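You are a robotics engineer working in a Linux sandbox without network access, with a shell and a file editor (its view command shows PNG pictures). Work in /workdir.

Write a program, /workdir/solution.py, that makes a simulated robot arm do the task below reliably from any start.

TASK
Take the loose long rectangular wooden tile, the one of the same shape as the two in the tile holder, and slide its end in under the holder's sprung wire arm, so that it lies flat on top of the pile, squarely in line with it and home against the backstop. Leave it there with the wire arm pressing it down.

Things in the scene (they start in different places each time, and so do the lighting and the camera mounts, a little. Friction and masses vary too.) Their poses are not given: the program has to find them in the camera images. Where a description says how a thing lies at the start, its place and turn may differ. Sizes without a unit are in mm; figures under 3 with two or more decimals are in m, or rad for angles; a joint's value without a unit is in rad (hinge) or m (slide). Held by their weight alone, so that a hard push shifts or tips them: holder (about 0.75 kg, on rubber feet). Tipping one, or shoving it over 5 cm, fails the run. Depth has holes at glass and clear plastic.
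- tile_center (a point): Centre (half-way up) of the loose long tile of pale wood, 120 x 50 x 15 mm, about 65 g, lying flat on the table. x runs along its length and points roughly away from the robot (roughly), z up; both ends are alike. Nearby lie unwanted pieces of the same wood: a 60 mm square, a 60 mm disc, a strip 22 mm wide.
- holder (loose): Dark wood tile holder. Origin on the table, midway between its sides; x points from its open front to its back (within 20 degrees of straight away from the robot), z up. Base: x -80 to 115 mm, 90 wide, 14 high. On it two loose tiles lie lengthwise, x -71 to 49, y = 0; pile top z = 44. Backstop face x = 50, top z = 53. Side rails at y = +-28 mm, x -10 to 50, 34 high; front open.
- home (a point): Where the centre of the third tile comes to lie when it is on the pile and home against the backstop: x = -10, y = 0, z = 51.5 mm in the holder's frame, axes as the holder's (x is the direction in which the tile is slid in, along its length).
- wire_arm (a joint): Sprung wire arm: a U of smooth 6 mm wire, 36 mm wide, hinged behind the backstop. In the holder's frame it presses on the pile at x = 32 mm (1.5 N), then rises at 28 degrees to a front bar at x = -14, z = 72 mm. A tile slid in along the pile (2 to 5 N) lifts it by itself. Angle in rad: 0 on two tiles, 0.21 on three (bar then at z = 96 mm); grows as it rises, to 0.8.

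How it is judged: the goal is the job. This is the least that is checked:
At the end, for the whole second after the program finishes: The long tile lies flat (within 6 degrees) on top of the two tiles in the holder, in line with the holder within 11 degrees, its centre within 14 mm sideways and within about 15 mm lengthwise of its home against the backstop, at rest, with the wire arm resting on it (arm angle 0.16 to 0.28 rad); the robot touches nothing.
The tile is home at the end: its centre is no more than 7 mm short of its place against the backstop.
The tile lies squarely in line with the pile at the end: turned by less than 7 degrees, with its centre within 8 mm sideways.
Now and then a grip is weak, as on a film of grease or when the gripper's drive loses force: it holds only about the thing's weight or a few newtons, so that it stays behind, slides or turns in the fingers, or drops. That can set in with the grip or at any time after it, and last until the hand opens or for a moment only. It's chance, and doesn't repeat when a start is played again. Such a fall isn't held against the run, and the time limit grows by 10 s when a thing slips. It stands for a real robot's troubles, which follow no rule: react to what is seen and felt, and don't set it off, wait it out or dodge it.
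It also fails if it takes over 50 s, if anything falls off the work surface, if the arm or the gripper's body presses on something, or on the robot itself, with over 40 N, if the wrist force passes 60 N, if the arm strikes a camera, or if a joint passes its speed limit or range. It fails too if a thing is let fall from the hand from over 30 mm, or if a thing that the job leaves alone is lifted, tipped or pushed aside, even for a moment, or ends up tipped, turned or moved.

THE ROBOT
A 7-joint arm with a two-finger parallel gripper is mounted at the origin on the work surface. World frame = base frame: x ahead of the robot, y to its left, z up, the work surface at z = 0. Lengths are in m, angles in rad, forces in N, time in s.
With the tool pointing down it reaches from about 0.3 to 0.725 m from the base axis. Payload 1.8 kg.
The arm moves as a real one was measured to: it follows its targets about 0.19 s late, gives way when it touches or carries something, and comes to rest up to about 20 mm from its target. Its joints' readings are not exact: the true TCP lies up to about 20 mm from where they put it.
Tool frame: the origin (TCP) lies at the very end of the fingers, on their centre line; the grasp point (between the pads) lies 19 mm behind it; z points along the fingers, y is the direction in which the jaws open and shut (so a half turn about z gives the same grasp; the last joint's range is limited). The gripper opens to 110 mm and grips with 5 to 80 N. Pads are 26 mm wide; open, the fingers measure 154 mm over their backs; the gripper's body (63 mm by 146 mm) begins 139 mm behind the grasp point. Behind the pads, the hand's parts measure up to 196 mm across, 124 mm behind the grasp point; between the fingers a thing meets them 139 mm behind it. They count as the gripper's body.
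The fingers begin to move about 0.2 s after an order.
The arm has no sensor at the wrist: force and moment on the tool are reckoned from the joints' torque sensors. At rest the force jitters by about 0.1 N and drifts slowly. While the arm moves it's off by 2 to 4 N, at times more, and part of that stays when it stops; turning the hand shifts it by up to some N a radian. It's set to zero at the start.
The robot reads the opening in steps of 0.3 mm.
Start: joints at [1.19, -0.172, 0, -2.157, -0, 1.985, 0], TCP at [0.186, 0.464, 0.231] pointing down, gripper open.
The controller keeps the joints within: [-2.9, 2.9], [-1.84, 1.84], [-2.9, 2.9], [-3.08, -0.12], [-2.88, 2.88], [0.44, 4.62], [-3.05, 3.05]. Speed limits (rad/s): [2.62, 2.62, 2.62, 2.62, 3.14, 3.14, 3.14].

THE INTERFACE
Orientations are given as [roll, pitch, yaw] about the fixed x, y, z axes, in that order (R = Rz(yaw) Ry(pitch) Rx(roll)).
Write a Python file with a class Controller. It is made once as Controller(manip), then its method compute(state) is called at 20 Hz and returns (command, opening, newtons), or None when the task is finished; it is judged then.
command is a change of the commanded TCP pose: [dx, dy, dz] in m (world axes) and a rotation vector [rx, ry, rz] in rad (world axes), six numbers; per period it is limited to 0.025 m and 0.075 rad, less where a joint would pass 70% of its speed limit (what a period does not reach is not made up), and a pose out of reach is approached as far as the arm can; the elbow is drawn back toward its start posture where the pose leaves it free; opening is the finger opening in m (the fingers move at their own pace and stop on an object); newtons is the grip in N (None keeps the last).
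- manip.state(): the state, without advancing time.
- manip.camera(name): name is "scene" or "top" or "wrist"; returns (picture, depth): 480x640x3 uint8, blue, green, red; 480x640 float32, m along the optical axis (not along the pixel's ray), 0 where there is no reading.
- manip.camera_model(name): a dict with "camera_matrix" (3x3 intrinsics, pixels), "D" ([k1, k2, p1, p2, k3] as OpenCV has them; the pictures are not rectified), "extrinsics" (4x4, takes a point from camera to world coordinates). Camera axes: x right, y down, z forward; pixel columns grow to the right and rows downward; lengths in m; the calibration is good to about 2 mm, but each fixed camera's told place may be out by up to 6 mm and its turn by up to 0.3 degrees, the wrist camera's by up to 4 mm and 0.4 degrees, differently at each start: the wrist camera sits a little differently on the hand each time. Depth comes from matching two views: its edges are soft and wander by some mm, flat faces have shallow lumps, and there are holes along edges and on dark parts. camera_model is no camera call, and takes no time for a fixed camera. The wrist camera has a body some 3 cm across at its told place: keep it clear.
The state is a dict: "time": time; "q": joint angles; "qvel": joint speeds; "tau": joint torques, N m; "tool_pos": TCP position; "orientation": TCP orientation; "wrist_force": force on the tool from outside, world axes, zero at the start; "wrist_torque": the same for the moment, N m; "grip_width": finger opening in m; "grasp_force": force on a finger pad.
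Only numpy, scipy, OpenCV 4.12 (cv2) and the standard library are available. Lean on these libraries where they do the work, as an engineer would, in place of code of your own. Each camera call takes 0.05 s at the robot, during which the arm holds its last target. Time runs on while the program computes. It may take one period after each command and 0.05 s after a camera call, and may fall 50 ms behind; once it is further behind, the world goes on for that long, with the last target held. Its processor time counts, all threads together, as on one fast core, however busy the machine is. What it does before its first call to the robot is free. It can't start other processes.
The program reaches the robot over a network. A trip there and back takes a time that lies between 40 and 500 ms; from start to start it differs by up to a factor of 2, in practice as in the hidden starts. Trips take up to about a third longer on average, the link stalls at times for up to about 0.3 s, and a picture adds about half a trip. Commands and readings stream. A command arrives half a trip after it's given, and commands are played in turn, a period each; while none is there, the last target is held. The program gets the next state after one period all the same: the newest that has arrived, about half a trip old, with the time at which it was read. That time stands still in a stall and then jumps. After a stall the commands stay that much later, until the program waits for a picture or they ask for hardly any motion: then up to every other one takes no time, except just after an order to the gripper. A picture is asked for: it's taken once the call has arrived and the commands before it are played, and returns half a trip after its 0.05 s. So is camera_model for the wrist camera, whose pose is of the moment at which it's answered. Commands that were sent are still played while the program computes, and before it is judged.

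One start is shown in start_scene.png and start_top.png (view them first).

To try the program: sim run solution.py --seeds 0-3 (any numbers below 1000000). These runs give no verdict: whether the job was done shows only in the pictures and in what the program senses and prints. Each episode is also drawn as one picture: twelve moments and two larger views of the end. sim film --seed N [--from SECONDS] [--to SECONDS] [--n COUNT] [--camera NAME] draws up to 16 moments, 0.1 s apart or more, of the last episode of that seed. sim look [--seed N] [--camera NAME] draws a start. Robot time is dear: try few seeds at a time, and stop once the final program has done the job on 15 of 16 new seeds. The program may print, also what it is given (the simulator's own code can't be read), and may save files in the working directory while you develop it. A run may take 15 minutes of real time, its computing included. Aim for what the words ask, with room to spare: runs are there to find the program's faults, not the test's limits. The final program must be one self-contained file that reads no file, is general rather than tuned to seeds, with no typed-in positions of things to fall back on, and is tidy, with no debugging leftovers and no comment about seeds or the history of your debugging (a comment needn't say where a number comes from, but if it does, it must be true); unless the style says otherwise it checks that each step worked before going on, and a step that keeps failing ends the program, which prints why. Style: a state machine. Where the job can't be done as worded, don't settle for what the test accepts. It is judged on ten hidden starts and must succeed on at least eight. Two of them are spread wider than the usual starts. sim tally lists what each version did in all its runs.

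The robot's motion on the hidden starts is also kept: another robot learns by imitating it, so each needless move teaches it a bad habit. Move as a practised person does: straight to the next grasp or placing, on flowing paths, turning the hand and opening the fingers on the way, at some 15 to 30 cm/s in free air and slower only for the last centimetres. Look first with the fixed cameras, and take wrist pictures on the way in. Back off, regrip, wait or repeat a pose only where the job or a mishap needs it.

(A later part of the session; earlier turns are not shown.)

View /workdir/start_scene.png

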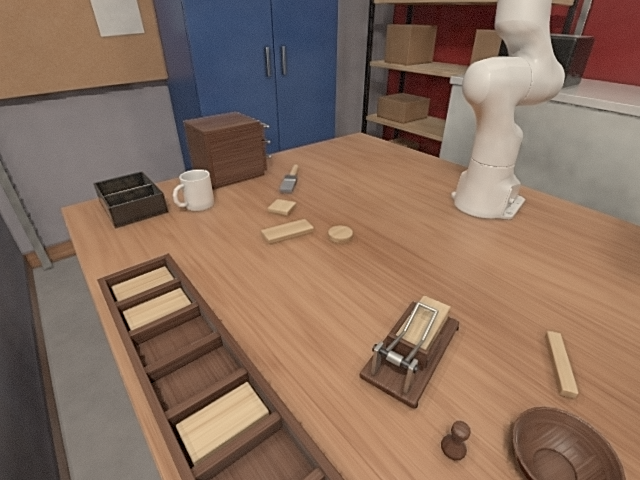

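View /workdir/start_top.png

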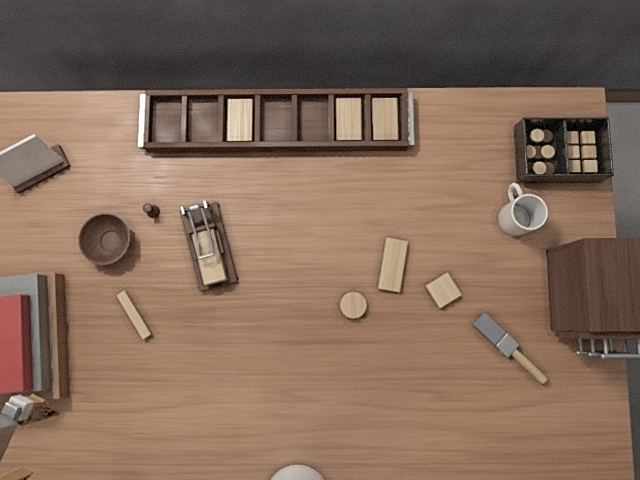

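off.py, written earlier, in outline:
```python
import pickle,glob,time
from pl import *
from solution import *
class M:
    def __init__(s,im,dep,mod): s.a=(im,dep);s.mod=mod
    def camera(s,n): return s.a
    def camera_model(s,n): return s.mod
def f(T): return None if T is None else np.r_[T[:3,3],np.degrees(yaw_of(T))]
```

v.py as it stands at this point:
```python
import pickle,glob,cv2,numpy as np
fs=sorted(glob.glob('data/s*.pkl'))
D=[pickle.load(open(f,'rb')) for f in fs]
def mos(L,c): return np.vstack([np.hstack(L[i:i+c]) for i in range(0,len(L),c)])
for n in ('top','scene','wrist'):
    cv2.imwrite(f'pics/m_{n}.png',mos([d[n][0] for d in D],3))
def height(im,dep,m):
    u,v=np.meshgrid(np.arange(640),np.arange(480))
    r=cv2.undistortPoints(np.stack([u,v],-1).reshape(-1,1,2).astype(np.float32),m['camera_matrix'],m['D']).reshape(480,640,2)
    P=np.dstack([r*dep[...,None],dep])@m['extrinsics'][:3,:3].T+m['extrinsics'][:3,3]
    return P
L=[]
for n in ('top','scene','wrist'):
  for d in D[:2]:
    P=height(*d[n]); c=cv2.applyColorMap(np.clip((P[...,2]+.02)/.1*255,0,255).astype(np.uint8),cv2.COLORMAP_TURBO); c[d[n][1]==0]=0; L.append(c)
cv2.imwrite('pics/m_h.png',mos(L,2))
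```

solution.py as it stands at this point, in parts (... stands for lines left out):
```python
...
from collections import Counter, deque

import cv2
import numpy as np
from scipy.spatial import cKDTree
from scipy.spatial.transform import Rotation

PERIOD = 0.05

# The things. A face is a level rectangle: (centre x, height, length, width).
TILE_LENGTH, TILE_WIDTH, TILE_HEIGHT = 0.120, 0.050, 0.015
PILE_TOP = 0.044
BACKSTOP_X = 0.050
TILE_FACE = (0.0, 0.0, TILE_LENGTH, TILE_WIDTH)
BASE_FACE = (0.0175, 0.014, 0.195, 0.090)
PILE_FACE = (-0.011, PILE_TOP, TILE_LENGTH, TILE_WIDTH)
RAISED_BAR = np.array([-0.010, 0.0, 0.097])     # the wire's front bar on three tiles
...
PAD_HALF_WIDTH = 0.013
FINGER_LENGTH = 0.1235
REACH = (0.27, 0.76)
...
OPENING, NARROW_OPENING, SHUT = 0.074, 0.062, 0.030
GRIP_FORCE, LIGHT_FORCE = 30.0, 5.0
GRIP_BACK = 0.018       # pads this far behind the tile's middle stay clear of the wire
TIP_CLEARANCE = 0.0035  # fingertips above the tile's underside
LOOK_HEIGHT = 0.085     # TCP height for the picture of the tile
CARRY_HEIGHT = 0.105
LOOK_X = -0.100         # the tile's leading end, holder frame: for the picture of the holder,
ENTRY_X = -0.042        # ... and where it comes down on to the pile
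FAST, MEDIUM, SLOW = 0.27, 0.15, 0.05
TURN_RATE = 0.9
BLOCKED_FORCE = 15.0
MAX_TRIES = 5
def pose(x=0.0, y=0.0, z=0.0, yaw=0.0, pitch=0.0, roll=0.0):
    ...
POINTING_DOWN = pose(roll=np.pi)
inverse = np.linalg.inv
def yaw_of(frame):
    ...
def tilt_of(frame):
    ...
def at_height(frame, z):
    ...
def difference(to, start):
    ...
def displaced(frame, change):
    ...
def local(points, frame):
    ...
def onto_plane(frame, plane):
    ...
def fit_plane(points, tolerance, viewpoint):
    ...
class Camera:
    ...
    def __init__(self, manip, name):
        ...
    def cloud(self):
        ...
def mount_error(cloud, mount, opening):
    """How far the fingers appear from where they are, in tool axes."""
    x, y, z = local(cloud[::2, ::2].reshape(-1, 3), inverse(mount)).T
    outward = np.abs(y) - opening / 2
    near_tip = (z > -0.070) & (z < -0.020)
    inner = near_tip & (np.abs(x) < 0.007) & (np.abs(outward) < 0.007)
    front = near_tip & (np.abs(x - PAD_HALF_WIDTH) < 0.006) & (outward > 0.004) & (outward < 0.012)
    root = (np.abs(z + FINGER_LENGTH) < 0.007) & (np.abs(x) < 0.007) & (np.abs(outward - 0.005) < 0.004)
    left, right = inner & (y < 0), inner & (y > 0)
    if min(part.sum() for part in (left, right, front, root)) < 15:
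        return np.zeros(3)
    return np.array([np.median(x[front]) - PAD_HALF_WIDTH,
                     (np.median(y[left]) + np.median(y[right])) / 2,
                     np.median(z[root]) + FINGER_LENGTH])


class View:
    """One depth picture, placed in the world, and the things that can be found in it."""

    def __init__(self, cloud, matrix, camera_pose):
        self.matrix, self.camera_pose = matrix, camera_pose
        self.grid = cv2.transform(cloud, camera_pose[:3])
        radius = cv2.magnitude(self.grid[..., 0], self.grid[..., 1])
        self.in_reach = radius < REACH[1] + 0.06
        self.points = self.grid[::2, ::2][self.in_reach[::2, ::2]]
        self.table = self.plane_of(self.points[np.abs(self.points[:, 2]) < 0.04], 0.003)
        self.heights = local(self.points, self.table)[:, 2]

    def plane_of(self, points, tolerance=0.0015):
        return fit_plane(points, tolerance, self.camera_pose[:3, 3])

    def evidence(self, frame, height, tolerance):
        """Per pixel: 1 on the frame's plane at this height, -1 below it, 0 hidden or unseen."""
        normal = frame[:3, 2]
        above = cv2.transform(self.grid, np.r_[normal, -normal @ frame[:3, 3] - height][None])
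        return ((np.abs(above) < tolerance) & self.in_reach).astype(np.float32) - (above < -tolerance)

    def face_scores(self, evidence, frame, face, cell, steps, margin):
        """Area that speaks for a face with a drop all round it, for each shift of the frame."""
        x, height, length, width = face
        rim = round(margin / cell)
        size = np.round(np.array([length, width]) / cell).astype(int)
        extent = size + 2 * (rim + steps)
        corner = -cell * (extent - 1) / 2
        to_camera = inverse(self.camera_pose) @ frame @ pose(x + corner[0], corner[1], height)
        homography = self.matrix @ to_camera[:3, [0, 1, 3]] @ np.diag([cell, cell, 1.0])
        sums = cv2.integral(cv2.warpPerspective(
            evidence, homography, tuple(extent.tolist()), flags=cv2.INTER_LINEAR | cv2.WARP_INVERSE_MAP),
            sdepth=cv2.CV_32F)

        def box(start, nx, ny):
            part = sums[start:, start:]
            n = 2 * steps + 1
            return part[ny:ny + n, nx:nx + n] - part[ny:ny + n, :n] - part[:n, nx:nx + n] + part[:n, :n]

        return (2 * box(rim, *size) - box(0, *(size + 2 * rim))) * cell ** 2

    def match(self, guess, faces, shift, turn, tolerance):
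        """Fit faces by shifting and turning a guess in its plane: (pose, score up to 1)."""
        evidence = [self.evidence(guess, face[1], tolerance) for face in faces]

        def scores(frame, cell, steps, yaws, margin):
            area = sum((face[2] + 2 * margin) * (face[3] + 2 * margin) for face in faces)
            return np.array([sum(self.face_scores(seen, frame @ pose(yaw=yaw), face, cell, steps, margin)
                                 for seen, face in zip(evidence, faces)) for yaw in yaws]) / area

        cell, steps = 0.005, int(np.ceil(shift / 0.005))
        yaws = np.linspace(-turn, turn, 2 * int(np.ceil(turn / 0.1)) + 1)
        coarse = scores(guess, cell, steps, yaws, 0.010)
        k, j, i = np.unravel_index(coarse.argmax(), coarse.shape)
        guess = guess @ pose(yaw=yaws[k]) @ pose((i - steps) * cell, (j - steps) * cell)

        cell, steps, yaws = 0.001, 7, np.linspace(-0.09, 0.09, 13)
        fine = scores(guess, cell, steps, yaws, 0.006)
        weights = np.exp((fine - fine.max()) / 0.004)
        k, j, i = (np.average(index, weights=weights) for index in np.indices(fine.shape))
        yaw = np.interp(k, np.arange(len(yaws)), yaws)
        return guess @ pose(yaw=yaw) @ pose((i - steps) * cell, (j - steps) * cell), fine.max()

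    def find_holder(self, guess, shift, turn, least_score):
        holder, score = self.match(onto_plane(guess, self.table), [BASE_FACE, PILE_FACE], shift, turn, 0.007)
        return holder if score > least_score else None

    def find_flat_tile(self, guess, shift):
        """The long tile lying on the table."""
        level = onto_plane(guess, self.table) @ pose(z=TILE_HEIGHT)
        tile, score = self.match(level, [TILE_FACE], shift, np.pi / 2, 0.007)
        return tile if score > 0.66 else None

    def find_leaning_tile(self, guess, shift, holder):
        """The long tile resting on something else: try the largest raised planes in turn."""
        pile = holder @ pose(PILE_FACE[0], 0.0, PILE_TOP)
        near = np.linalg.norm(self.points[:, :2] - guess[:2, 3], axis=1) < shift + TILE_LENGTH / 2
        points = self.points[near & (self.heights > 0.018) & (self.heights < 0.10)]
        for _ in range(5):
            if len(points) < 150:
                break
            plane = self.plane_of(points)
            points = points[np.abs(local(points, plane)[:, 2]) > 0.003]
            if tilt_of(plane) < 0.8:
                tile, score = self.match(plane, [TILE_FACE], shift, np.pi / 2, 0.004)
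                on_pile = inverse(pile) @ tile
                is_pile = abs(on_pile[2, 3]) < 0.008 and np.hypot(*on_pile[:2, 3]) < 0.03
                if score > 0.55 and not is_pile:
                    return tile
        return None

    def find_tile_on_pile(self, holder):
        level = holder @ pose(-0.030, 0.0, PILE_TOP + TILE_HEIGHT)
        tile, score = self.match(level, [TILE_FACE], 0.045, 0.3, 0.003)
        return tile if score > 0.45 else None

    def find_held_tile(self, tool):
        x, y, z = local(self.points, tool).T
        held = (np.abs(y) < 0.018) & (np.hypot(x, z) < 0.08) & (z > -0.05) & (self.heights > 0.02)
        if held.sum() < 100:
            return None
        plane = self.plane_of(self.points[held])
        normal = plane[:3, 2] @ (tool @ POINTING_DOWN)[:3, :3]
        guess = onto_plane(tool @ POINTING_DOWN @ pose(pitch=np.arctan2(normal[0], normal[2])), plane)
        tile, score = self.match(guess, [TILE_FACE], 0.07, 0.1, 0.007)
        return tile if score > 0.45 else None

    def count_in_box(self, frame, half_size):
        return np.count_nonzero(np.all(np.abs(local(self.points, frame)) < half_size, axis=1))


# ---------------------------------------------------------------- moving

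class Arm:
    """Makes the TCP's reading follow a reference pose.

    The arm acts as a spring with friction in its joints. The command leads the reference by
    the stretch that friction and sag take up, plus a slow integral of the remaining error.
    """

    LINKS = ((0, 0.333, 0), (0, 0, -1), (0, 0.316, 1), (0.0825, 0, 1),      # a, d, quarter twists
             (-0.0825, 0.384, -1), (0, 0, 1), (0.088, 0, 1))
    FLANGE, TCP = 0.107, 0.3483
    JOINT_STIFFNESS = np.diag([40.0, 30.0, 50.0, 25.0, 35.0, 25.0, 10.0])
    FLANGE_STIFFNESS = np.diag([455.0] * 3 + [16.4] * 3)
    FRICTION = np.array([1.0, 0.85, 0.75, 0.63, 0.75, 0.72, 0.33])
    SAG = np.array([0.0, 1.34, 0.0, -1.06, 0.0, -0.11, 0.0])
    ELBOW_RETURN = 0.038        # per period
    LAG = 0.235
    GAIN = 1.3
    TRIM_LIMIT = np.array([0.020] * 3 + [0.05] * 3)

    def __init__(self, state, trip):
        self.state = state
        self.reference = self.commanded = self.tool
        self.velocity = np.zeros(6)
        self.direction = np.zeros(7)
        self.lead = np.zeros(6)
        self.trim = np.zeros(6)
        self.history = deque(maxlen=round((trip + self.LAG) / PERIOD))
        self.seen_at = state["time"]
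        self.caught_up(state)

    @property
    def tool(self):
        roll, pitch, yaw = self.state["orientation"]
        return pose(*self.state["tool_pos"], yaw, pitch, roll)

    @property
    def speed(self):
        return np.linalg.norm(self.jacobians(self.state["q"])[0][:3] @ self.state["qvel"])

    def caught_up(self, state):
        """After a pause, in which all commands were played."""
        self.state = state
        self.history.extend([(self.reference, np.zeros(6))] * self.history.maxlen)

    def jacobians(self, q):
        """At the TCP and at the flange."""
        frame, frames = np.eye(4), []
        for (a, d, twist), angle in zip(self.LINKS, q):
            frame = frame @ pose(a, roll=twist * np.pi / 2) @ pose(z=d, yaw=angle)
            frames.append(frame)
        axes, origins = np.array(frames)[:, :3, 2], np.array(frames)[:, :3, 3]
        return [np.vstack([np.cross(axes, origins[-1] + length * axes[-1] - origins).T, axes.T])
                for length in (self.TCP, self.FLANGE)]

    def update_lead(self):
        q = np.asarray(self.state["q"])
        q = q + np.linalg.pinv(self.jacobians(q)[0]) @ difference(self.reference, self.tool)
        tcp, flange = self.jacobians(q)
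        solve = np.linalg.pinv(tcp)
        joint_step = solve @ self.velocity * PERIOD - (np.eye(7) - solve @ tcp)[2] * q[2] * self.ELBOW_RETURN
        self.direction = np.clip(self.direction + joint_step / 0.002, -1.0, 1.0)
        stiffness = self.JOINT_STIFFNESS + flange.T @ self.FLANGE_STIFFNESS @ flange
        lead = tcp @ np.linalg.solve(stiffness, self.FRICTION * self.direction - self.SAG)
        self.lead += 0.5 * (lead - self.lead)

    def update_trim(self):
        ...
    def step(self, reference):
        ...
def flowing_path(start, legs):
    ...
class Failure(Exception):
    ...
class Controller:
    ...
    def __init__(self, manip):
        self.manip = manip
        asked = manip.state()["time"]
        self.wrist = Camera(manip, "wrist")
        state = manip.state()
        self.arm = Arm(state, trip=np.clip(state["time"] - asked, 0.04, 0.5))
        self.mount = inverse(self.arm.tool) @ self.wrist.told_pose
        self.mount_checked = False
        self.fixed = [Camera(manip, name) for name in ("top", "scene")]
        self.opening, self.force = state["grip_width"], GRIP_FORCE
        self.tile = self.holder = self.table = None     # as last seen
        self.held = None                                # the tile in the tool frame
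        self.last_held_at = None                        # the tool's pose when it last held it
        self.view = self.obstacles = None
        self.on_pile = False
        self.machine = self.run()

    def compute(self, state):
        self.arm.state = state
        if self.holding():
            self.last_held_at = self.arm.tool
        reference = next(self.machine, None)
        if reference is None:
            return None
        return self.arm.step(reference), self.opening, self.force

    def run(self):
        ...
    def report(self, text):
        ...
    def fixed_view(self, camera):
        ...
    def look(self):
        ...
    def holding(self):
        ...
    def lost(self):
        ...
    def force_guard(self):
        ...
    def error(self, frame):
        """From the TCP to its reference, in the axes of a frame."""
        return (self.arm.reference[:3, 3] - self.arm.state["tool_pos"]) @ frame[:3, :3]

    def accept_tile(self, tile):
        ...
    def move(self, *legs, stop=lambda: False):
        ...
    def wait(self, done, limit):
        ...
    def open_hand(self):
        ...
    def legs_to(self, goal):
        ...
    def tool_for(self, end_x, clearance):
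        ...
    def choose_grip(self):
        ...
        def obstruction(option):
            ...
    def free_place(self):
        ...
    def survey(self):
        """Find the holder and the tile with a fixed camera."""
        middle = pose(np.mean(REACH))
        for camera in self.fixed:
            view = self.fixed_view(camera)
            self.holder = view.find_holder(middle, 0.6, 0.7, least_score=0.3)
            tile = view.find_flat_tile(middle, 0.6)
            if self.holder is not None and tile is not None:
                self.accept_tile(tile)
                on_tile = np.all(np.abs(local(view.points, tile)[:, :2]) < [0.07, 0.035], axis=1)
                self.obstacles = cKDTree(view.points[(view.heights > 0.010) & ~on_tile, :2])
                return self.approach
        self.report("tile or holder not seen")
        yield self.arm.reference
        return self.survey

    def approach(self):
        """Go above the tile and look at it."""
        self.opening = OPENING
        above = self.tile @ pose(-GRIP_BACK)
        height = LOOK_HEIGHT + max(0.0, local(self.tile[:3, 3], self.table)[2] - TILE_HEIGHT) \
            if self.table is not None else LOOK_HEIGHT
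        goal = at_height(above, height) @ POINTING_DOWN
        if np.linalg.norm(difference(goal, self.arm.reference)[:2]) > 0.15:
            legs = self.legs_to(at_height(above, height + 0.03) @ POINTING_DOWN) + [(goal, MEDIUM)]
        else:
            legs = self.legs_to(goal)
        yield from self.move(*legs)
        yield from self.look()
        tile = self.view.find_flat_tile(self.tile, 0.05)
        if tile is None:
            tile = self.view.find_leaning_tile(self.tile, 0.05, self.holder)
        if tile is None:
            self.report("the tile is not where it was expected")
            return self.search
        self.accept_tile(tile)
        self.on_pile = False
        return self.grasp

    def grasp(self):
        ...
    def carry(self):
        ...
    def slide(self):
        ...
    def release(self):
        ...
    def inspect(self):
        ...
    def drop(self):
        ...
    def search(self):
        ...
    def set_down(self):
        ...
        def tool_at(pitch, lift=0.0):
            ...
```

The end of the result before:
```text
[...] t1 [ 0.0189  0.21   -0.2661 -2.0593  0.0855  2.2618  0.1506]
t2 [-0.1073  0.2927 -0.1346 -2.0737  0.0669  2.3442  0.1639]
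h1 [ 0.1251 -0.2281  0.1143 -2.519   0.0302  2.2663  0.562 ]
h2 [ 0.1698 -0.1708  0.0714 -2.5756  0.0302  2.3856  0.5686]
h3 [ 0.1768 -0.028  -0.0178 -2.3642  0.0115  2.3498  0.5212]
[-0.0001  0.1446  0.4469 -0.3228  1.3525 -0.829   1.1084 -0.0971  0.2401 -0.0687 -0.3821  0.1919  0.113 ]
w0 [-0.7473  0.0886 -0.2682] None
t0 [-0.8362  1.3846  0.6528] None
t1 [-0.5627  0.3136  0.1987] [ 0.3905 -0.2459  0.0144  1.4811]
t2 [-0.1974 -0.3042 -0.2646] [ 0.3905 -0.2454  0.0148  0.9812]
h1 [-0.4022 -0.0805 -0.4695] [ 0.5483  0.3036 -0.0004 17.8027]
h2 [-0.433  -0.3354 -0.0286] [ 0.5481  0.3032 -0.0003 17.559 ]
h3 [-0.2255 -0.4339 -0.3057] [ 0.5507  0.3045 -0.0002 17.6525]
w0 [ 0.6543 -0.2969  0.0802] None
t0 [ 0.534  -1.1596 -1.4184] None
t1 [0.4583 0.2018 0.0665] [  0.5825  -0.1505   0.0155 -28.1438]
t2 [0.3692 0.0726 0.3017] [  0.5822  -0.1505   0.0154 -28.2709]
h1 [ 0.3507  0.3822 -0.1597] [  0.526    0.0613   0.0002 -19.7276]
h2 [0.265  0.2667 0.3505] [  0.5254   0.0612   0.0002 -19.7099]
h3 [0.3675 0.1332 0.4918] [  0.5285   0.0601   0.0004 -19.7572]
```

```bash
cd /workdir; python3 - <<'E'
s=open('solution.py').read()
a=s.index("    def __init__(self, state, trip):");b=s.index("    def jacobians")
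s=s[:a]+'''    def __init__(self, state, trip):
        self.read(state)
        self.reference, self.commanded = self.tool, self.told_tool
        self.velocity = np.zeros(6)
        self.direction = np.zeros(7)
        self.lead = difference(self.told_tool, self.tool)
        self.trim = np.zeros(6)
        self.history = deque(maxlen=round((trip + self.LAG) / PERIOD))
        self.seen_at = state["time"]
        self.caught_up(state)

    def read(self, state):
        self.state = state
        roll, pitch, yaw = state["orientation"]
        self.jacobian = self.jacobians(state["q"])[0]
        self.told_tool = pose(*state["tool_pos"], yaw, pitch, roll)
        self.tool = displaced(self.told_tool, self.jacobian @ self.JOINT_OFFSETS)
        self.speed = np.linalg.norm(self.jacobian[:3] @ state["qvel"])

    def caught_up(self, state):
        """After a pause, in which all commands were played."""
        self.read(state)
        self.history.extend([(self.reference, np.zeros(6))] * self.history.maxlen)

'''+s[b:]
s=s.replace('''        q = np.asarray(self.state["q"])
        q = q + np.linalg.pinv(self.jacobians(q)[0]) @''','''        q = self.state["q"] + np.linalg.pinv(self.jacobian) @''')
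s=s.replace("lead = tcp @ np.linalg.solve(stiffness, self.FRICTION * self.direction - self.SAG)","lead = tcp @ (np.linalg.solve(stiffness, self.FRICTION * self.direction - self.SAG) - self.JOINT_OFFSETS)")
s=s.replace("    JOINT_STIFFNESS =","    JOINT_OFFSETS = np.radians([0.0, 0.14, 0.45, -0.32, 1.35, -0.83, 1.11])  # true angle less reading\n    JOINT_STIFFNESS =")
s=s.replace("inverse(self.arm.tool) @ self.wrist.told_pose","inverse(self.arm.told_tool) @ self.wrist.told_pose")
s=s.replace("        self.arm.state = state\n","        self.arm.read(state)\n")
s=s.replace('''(self.arm.reference[:3, 3] - self.arm.state["tool_pos"]) @ frame''','''(self.arm.reference - self.arm.tool)[:3, 3] @ frame''')
s=s.replace("PERIOD = 0.05\n","cv2.setNumThreads(1)\n\nPERIOD = 0.05\n")
s=s.replace('''        height = LOOK_HEIGHT + max(0.0, local(self.tile[:3, 3], self.table)[2] - TILE_HEIGHT) \\
            if self.table is not None else LOOK_HEIGHT
''','''        height = LOOK_HEIGHT + max(0.0, local(self.tile[:3, 3], self.table)[2] - TILE_HEIGHT)
''').replace('''                self.accept_tile(tile)
                on_tile''','''                self.accept_tile(tile)
                self.table = view.table
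                on_tile''')
open('solution.py','w').write(s)
E
cat > off2.py <<'E'
from off import *
import cProfile,pstats
for fn in sorted(glob.glob('data/s*.pkl')):
    d=pickle.load(open(fn,'rb'));n='top'
    c=Camera(M(*d[n]),n);v=View(c.cloud(),c.matrix,c.told_pose);mid=pose(.515)
    T=v.find_flat_tile(mid,.6);H=v.find_holder(mid,.6,.7,.1)
    v.grid[np.all(abs(local(v.grid,T)[...,:2])<[.07,.035],-1)]=np.nan
    v.grid[np.all(abs(local(v.grid,H)[...,:2])<[.12,.055],-1)]=np.nan
    T,s2=v.match(onto_plane(mid,v.table)@pose(z=.015),[TILE_FACE],.6,np.pi/2,.007)
    H,s=v.match(onto_plane(mid,v.table),[BASE_FACE,PILE_FACE],.6,.7,.007);print(f(T),s2,f(H),s)
log,pics,t,h=pickle.load(open('data/e_3838.pkl','rb'));p=pics[3];c=Camera(M(p['im'],p['dep'],p['mod']),'')
def w():
  for i in range(10):
    v=View(c.cloud(),c.matrix,c.told_pose);v.find_flat_tile(pose(*t[:2],0,t[2]),.05)
t0=time.process_time();t1=time.time();cProfile.run('w()','/tmp/p');print(time.process_time()-t0,time.time()-t1);pstats.Stats('/tmp/p').sort_stats('tottime').print_stats(8)
E
python3 off2.py
cat > mk.sh <<'E'
#!/bin/bash
# dev build: solution + recorder (+ optional extra code)
cat solution.py rec.py ${1:-/dev/null} > dev.py
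E
chmod +x mk.sh
cat > rec.py <<'E'

import pickle as _p, time as _t
_C=Controller
class _M:
    def __init__(s,m): s.m=m;s.pics=[]
    def state(s): return s.m.state()
    def camera_model(s,n): return s.m.camera_model(n)
    def camera(s,n):
        r=s.m.camera(n);s.pics.append(dict(n=n,im=r[0],dep=r[1],st=s.m.state()));return r
class Controller(_C):
    def __init__(s,m):
        s.log=[];s.cur='';super().__init__(_M(m))
    def compute(s,st):
        n=len(s.manip.pics);r=super().compute(st)
        g=s.machine.gi_yieldfrom;name=g.__name__ if g else 'end'
        if name!=s.cur: s.cur=name;print('   >',name,round(s.arm.state['time'],2),np.round(s.arm.tool[:3,3],4))
        for p in s.manip.pics[n:]: p.update(mount=s.mount.copy(),tile=s.tile,holder=s.holder,held=s.held,tool=s.arm.tool,next=name)
        s.log.append(dict(st=s.arm.state,tool=s.arm.tool,ref=s.arm.reference,due=s.arm.history[0][0],trim=s.arm.trim.copy(),lead=s.arm.lead.copy(),name=name,held=s.held,holder=s.holder))
        if r is None:
            p=s.manip.pics[0];k='%d_%d'%(p['holder'][0,3]*1e3,p['holder'][1,3]*1e3);print('rec',k)
            _p.dump((s.log,s.manip.pics,{n:s.manip.camera_model(n) for n in('top','scene','wrist')}),open('/workdir/data/r_%s.pkl'%k,'wb'))
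        return r
E
./mk.sh; sim run dev.py --seeds 0-1
```

```text
[ 0.369  -0.4898  0.0211 30.4532] 0.62140006 [0.3999 0.5558 0.0065 8.9419] 0.08482804
[ 0.3574 -0.497   0.0002  9.4818] 0.6851306 [ 0.3956  0.5717 -0.0099 12.7036] 0.063909315
[ 0.3511 -0.4909  0.017  35.757 ] 0.58154964 [ 0.2898  0.5472 -0.0012 12.9688] 0.07772168
[ 0.337  -0.4979  0.0157 22.9767] 0.58057564 [ 0.3956  0.5613  0.0017 11.7673] 0.080037035
[ 0.3468 -0.4923  0.0099 42.0268] 0.5743874 [ 0.3954  0.5653 -0.0048 13.3406] 0.08987191
[ 0.3527 -0.4625  0.0148 28.6361] 0.64421827 [0.2907 0.5433 0.0004 8.3481] 0.07090022
0.7122559409999996 0.36434030532836914
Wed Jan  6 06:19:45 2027    /tmp/p

         43254 function calls in 0.362 seconds

   Ordered by: internal time
   List reduced from 160 to 8 due to restriction <8>

   ncalls  tottime  percall  cumtime  percall filename:lineno(function)
       10    0.051    0.005    0.118    0.012 /workdir/solution.py:161(__init__)
     1000    0.043    0.000    0.060    0.000 /workdir/solution.py:54(pose)
      460    0.041    0.000    0.148    0.000 /workdir/solution.py:179(face_scores)
      460    0.034    0.000    0.034    0.000 {warpPerspective}
       10    0.022    0.002    0.035    0.004 /workdir/solution.py:134(cloud)
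       10    0.018    0.002    0.043    0.004 /workdir/solution.py:100(fit_plane)
      920    0.014    0.000    0.014    0.000 /workdir/solution.py:192(box)
       10    0.013    0.001    0.013    0.001 /workdir/solution.py:91(local)


seed 0: ran (16.29 s, 0.07 s of it while the program computed)
  peaks (forces smoothed over 0.04 s; joint_speed as a share of its limit): {'wrist_N': 7.69, 'joint_speed': 0.26}
  printed:
       > approach 0.4 [0.173  0.4602 0.2246]
       > grasp 4.61 [ 0.5722 -0.1415  0.0831]
       > carry 6.35 [ 0.5671 -0.1416  0.0037]
       > slide 9.07 [0.3555 0.1218 0.0968]
       > release 12.53 [0.4965 0.0681 0.0481]
       > inspect 13.91 [0.4934 0.0793 0.0965]
     14.7 s  tile -2.5 mm short, -3.7 mm aside, turned -1.3 deg, wire on it
     14.7 s  done
       > end 14.72 [0.4576 0.0856 0.1242]
    rec 528_63
seed 1: ran (16.35 s, 0.07 s of it while the program computed)
  peaks (forces smoothed over 0.04 s; joint_speed as a share of its limit): {'wrist_N': 5.99, 'joint_speed': 0.28}
  printed:
       > approach 0.31 [0.173  0.4602 0.2246]
       > grasp 4.34 [ 0.3633 -0.2399  0.0837]
       > carry 5.99 [ 0.3726 -0.2474  0.0032]
       > slide 9.22 [0.3734 0.2557 0.0943]
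       > release 12.69 [0.5215 0.2922 0.048 ]
       > inspect 14.04 [0.509  0.2922 0.1038]
     14.8 s  tile -2.4 mm short, -2.5 mm aside, turned -0.1 deg, wire on it
     14.8 s  done
       > end 14.84 [0.4817 0.279  0.1221]
    rec 540_314
seed 0 drawn, picture: /workdir/pics/film_10_0.png
seed 1 drawn, picture: /workdir/pics/film_10_1.png
2 run
```

```bash
cd /workdir; cat > an.py <<'E'
import sys
from off import *
G=[];L=[]
for k in sys.argv[1:]:
    log,pics,mods=pickle.load(open(f'data/r_{k}.pkl','rb'))
    T=np.maximum.accumulate([l['st']['time'] for l in log]);mk=[(T[i],log[i]['name']) for i in range(1,len(log)) if log[i]['name']!=log[i-1]['name']]
    H=[l['holder'] for l in log if l['name']=='slide'][0];R=H[:3,:3]
    e=np.array([difference(l['tool'],l['due']) for l in log]);P=np.array([l['tool'][:3,3] for l in log])
    tile=np.array([(inverse(H)@l['tool']@l['held']@[.06,0,-.015,1])[:3]-[.05,0,.044] if l['held'] is not None else [0,0,0] for l in log])
    kw=dict(X=T,marks=mk,H=190)
    G.append(np.vstack([plot(e[:,:3]@R*1e3,'err',(-12,12),**kw),plot(np.degrees(e[:,3:]@R),'rot',(-2,2),**kw),plot(tile*1e3,'nose rel home',(-12,12),**kw),
      plot(np.array([l['st']['wrist_force'] for l in log])@R,'F',**kw),plot(np.array([l['trim'][:3] for l in log])@R*1e3,'trim',**kw),
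      plot([[l['st']['grip_width']*1e3,l['st']['grasp_force'],l['tool'][2,3]*1e3] for l in log],'grip, z',(0,120),**kw),plot([np.linalg.norm(Arm.jacobians(Arm,l['st']['q'])[0][:3]@l['st']['qvel']) for l in log],'speed',**kw)]))
    for p in pics:
        if p['n']!='wrist':continue
        c=Camera(M(p['im'],p['dep'],mods['wrist']),'');v=View(c.cloud(),c.matrix,p['tool']@p['mount'])
        im=cv2.resize(cv2.remap(p['im'],*c.maps,cv2.INTER_LINEAR),None,fx=2,fy=2,interpolation=cv2.INTER_CUBIC)
        if p['next'] in('slide','set_down'): draw(im,v,c.matrix,p['tool']@p['held'],TILE_FACE,(0,0,255));draw(im,v,c.matrix,p['holder'],PILE_FACE);print('held',p['held'][:3,3]*1e3,np.degrees(difference(p['held'],POINTING_DOWN)[3:]),v.match(onto_plane(p['holder'],v.table),[BASE_FACE,PILE_FACE],.03,.1,.007)[1])
        else: draw(im,v,c.matrix,p['tile'],TILE_FACE,(0,0,255))
        draw(im,v,c.matrix,p['holder'],BASE_FACE)
        if p['next']=='end':print('holder moved',f(inverse(H)@p['holder']))
        L.append(im[:760,420:870])
cv2.imwrite('pics/a.png',mos(G,2));cv2.imwrite('pics/b.png',mos(L,3 if len(L)<7 else 6))
E
python3 an.py 528_63 540_314
```

View /workdir/pics/a.png

View /workdir/pics/b.png

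View /workdir/pics/film_10_0.png

```text
held [ 18.3227  -0.4495 -11.6702] [-0.0028  0.0259 -0.1183] 0.30760843
holder moved [-0.0021  0.0014  0.0004  0.9628]
held [ 18.6913  -0.0695 -11.5967] [ 0.264   0.0711 -0.6699] 0.31018364
holder moved [ 0.0005  0.002   0.0001 -0.2239]
```

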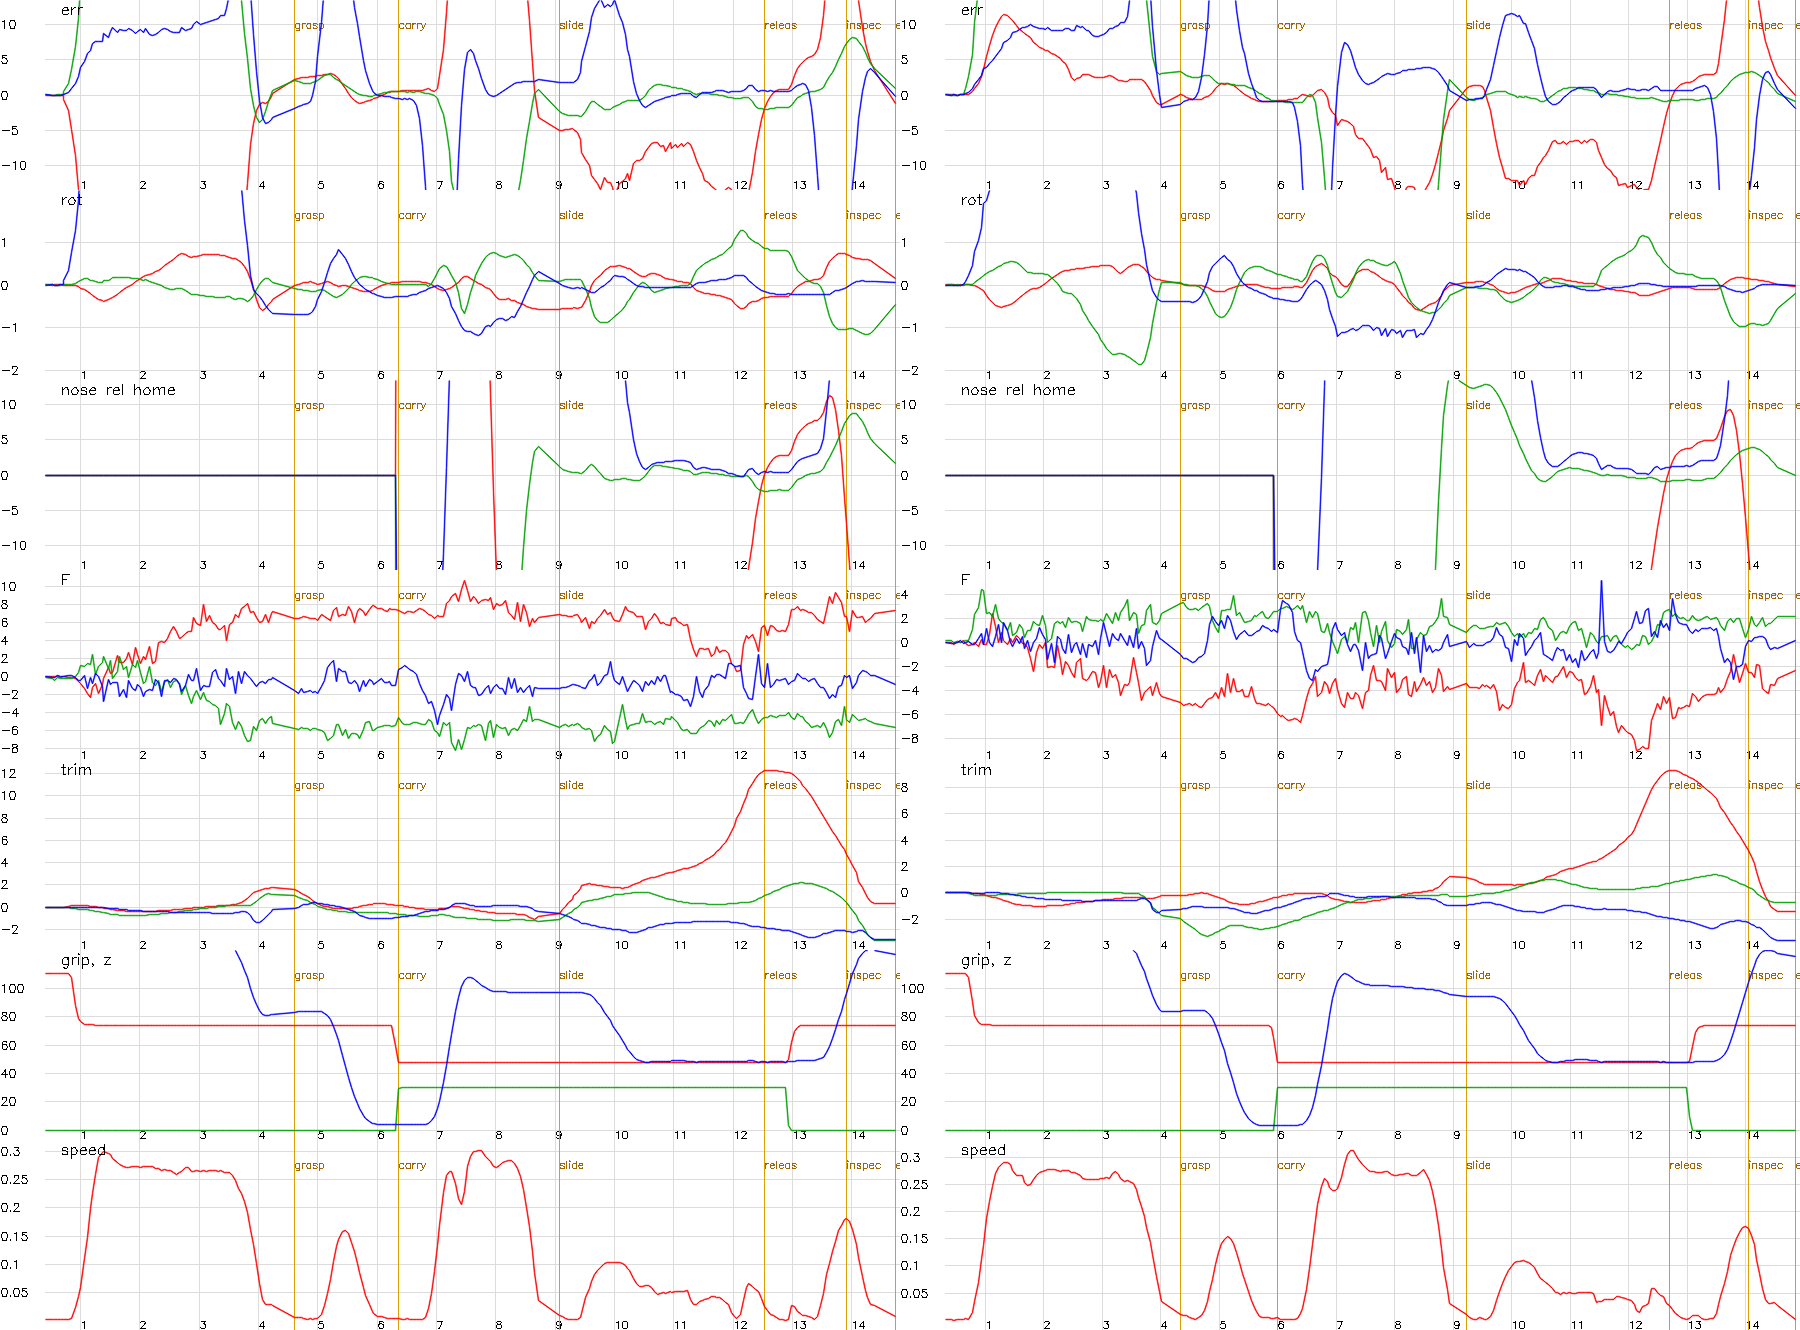

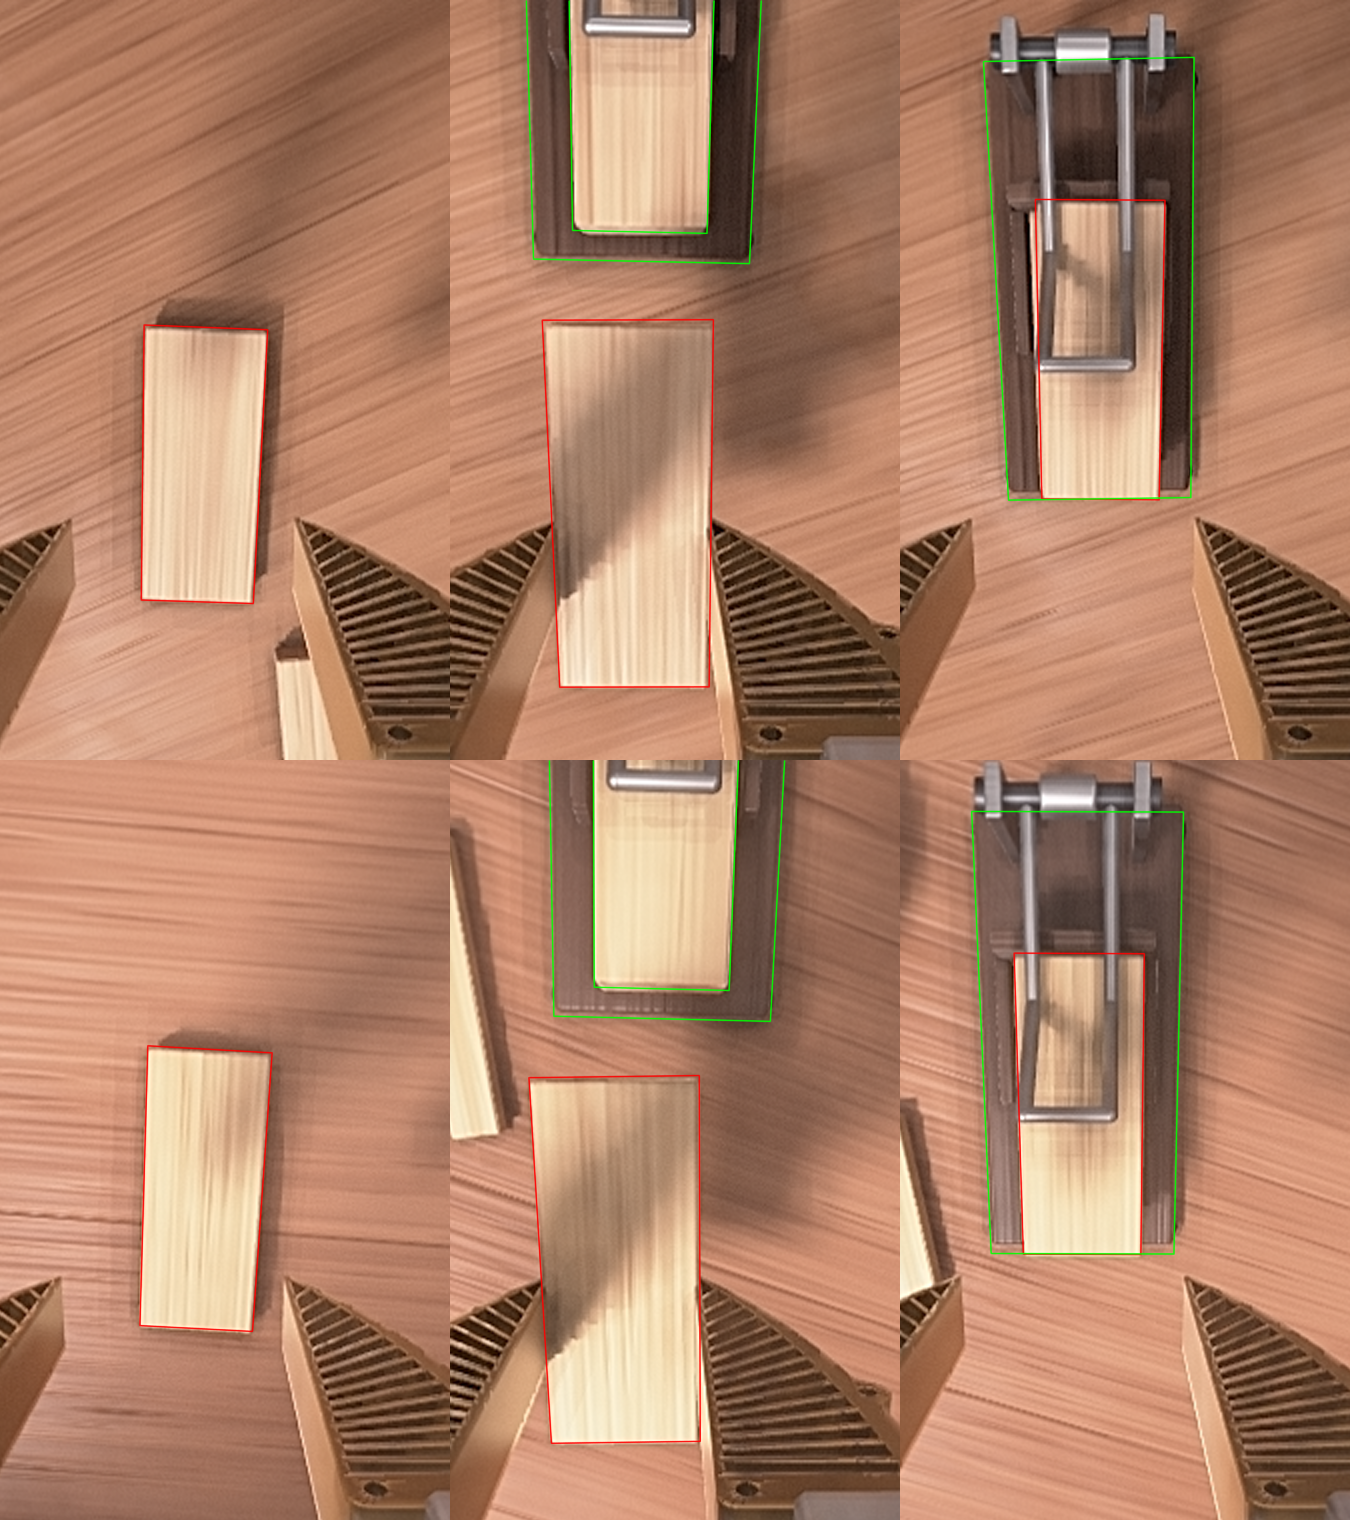

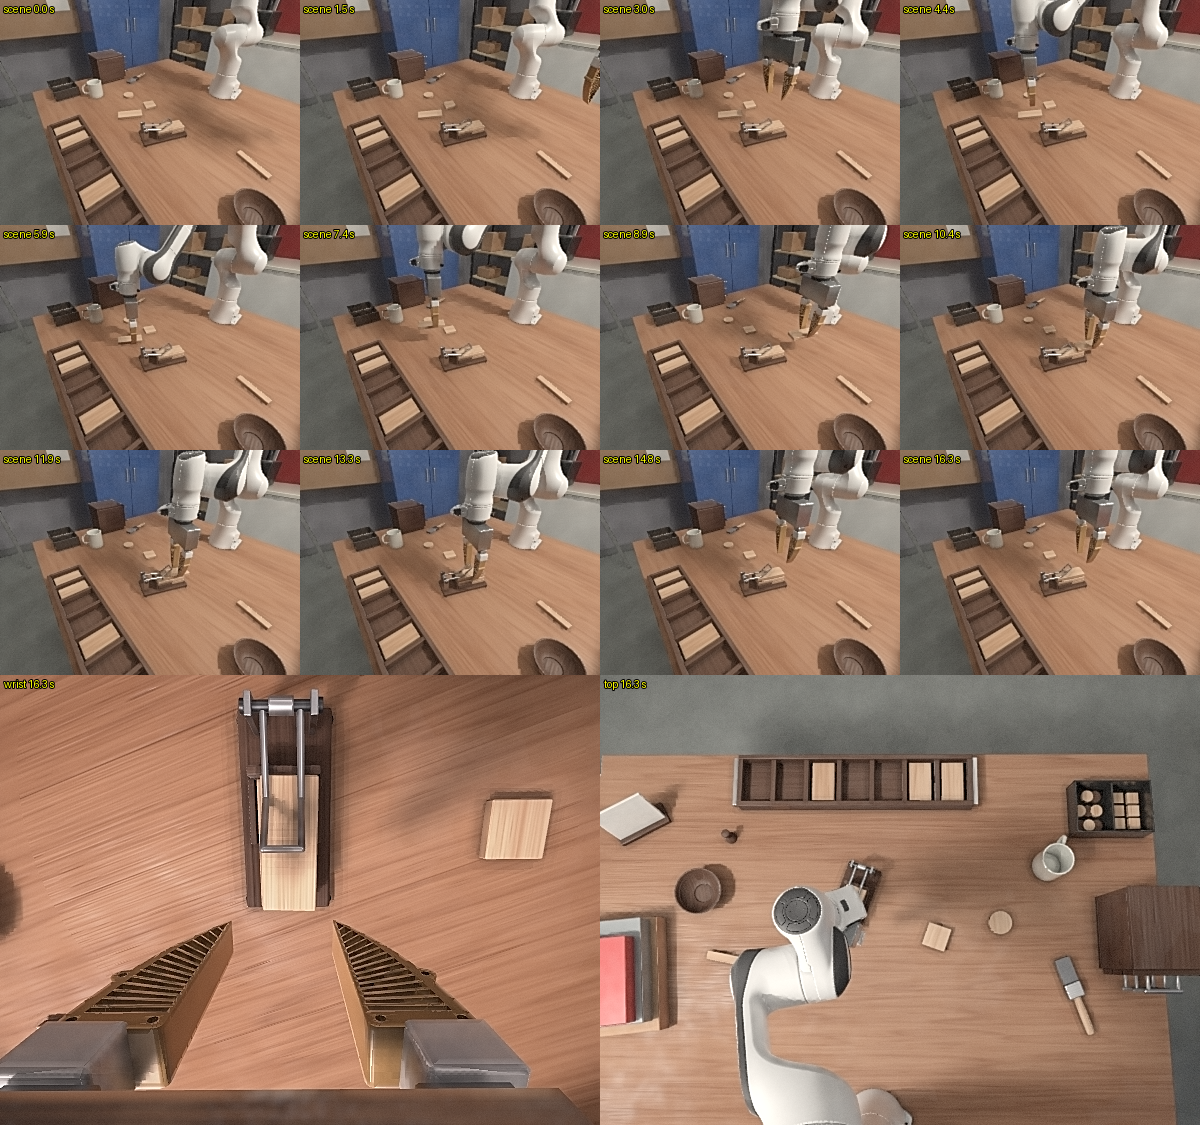

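```bash
cd /workdir; python3 - <<'E'
s=open('solution.py').read()
s=s.replace('''            area = sum((face[2] + 2 * margin) * (face[3] + 2 * margin) for face in faces)
''','').replace("for yaw in yaws]) / area","for yaw in yaws])")
s=s.replace("0.001, 7, np.linspace(-0.09, 0.09, 13)","0.001, 7, np.linspace(-0.08, 0.08, 21)").replace("fine = scores(guess, cell, steps, yaws, 0.006)","fine = scores(guess, cell, steps, yaws, margin)").replace("cell, steps, yaws = 0.001, 7,","cell, steps, margin, yaws = 0.001, 7, 0.006,")
s=s.replace("fine.max()) / 0.004)","fine.max()) / 25e-6)")
s=s.replace('''        return guess @ pose(yaw=yaw) @ pose((i - steps) * cell, (j - steps) * cell), fine.max()''','''        area = sum((face[2] + 2 * margin) * (face[3] + 2 * margin) for face in faces)
        return guess @ pose(yaw=yaw) @ pose((i - steps) * cell, (j - steps) * cell), fine.max() / area''')
open('solution.py','w').write(s)
E
cat > gap.py <<'E'
import sys
from off import *
def ortho(p,c,v,H,z):
    T=inverse(v.camera_pose)@H@pose(.075,.05,z);Hm=c.matrix@T[:3,[0,1,3]]@np.array([[0,-.0002,0],[-.0002,0,0],[0,0,1]])
    im=cv2.warpPerspective(cv2.remap(p['im'],*c.maps,cv2.INTER_LINEAR),Hm,(500,300),flags=cv2.INTER_CUBIC|cv2.WARP_INVERSE_MAP)
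    im=(255*(im/255.)**.6).astype(np.uint8)
    for x in range(40,70,5): cv2.line(im,(0,(75-x)*5),(70,(75-x)*5),(0,255,0) if x!=50 else (0,0,255));cv2.putText(im,str(x),(2,(75-x)*5),0,.4,(255,255,255))
    return im
L=[]
for fn in sorted(glob.glob('data/e_*')):
    log,pics,t,h=pickle.load(open(fn,'rb'))
    for p in (pics[-3],pics[-1]):
        c=Camera(M(p['im'],p['dep'],p['mod']),'');v=View(c.cloud(),c.matrix,c.told_pose);H=v.find_holder(pose(*h[:2],0,h[2]),.035,.15,.1);L.append(ortho(p,c,v,H,.053))
for k in sys.argv[1:]:
    log,pics,mods=pickle.load(open(f'data/r_{k}.pkl','rb'));p=pics[-1]
    c=Camera(M(p['im'],p['dep'],mods['wrist']),'');v=View(c.cloud(),c.matrix,p['tool']@p['mount'])
    H,s=v.match(onto_plane(p['holder'],v.table),[BASE_FACE],.03,.15,.007);T=v.find_tile_on_pile(H);print(f(inverse(H)@T),s)
    L+=[ortho(p,c,v,H,.053),ortho(p,c,v,H,.059)]
cv2.imwrite('pics/a.png',mos(L,4))
E
python3 gap.py 528_63 540_314
```

View /workdir/pics/a.png

```text
[-0.0071 -0.0037  0.059  -1.4291] 0.3720295
[-0.0059 -0.0025  0.059  -0.1142] 0.3927373
```

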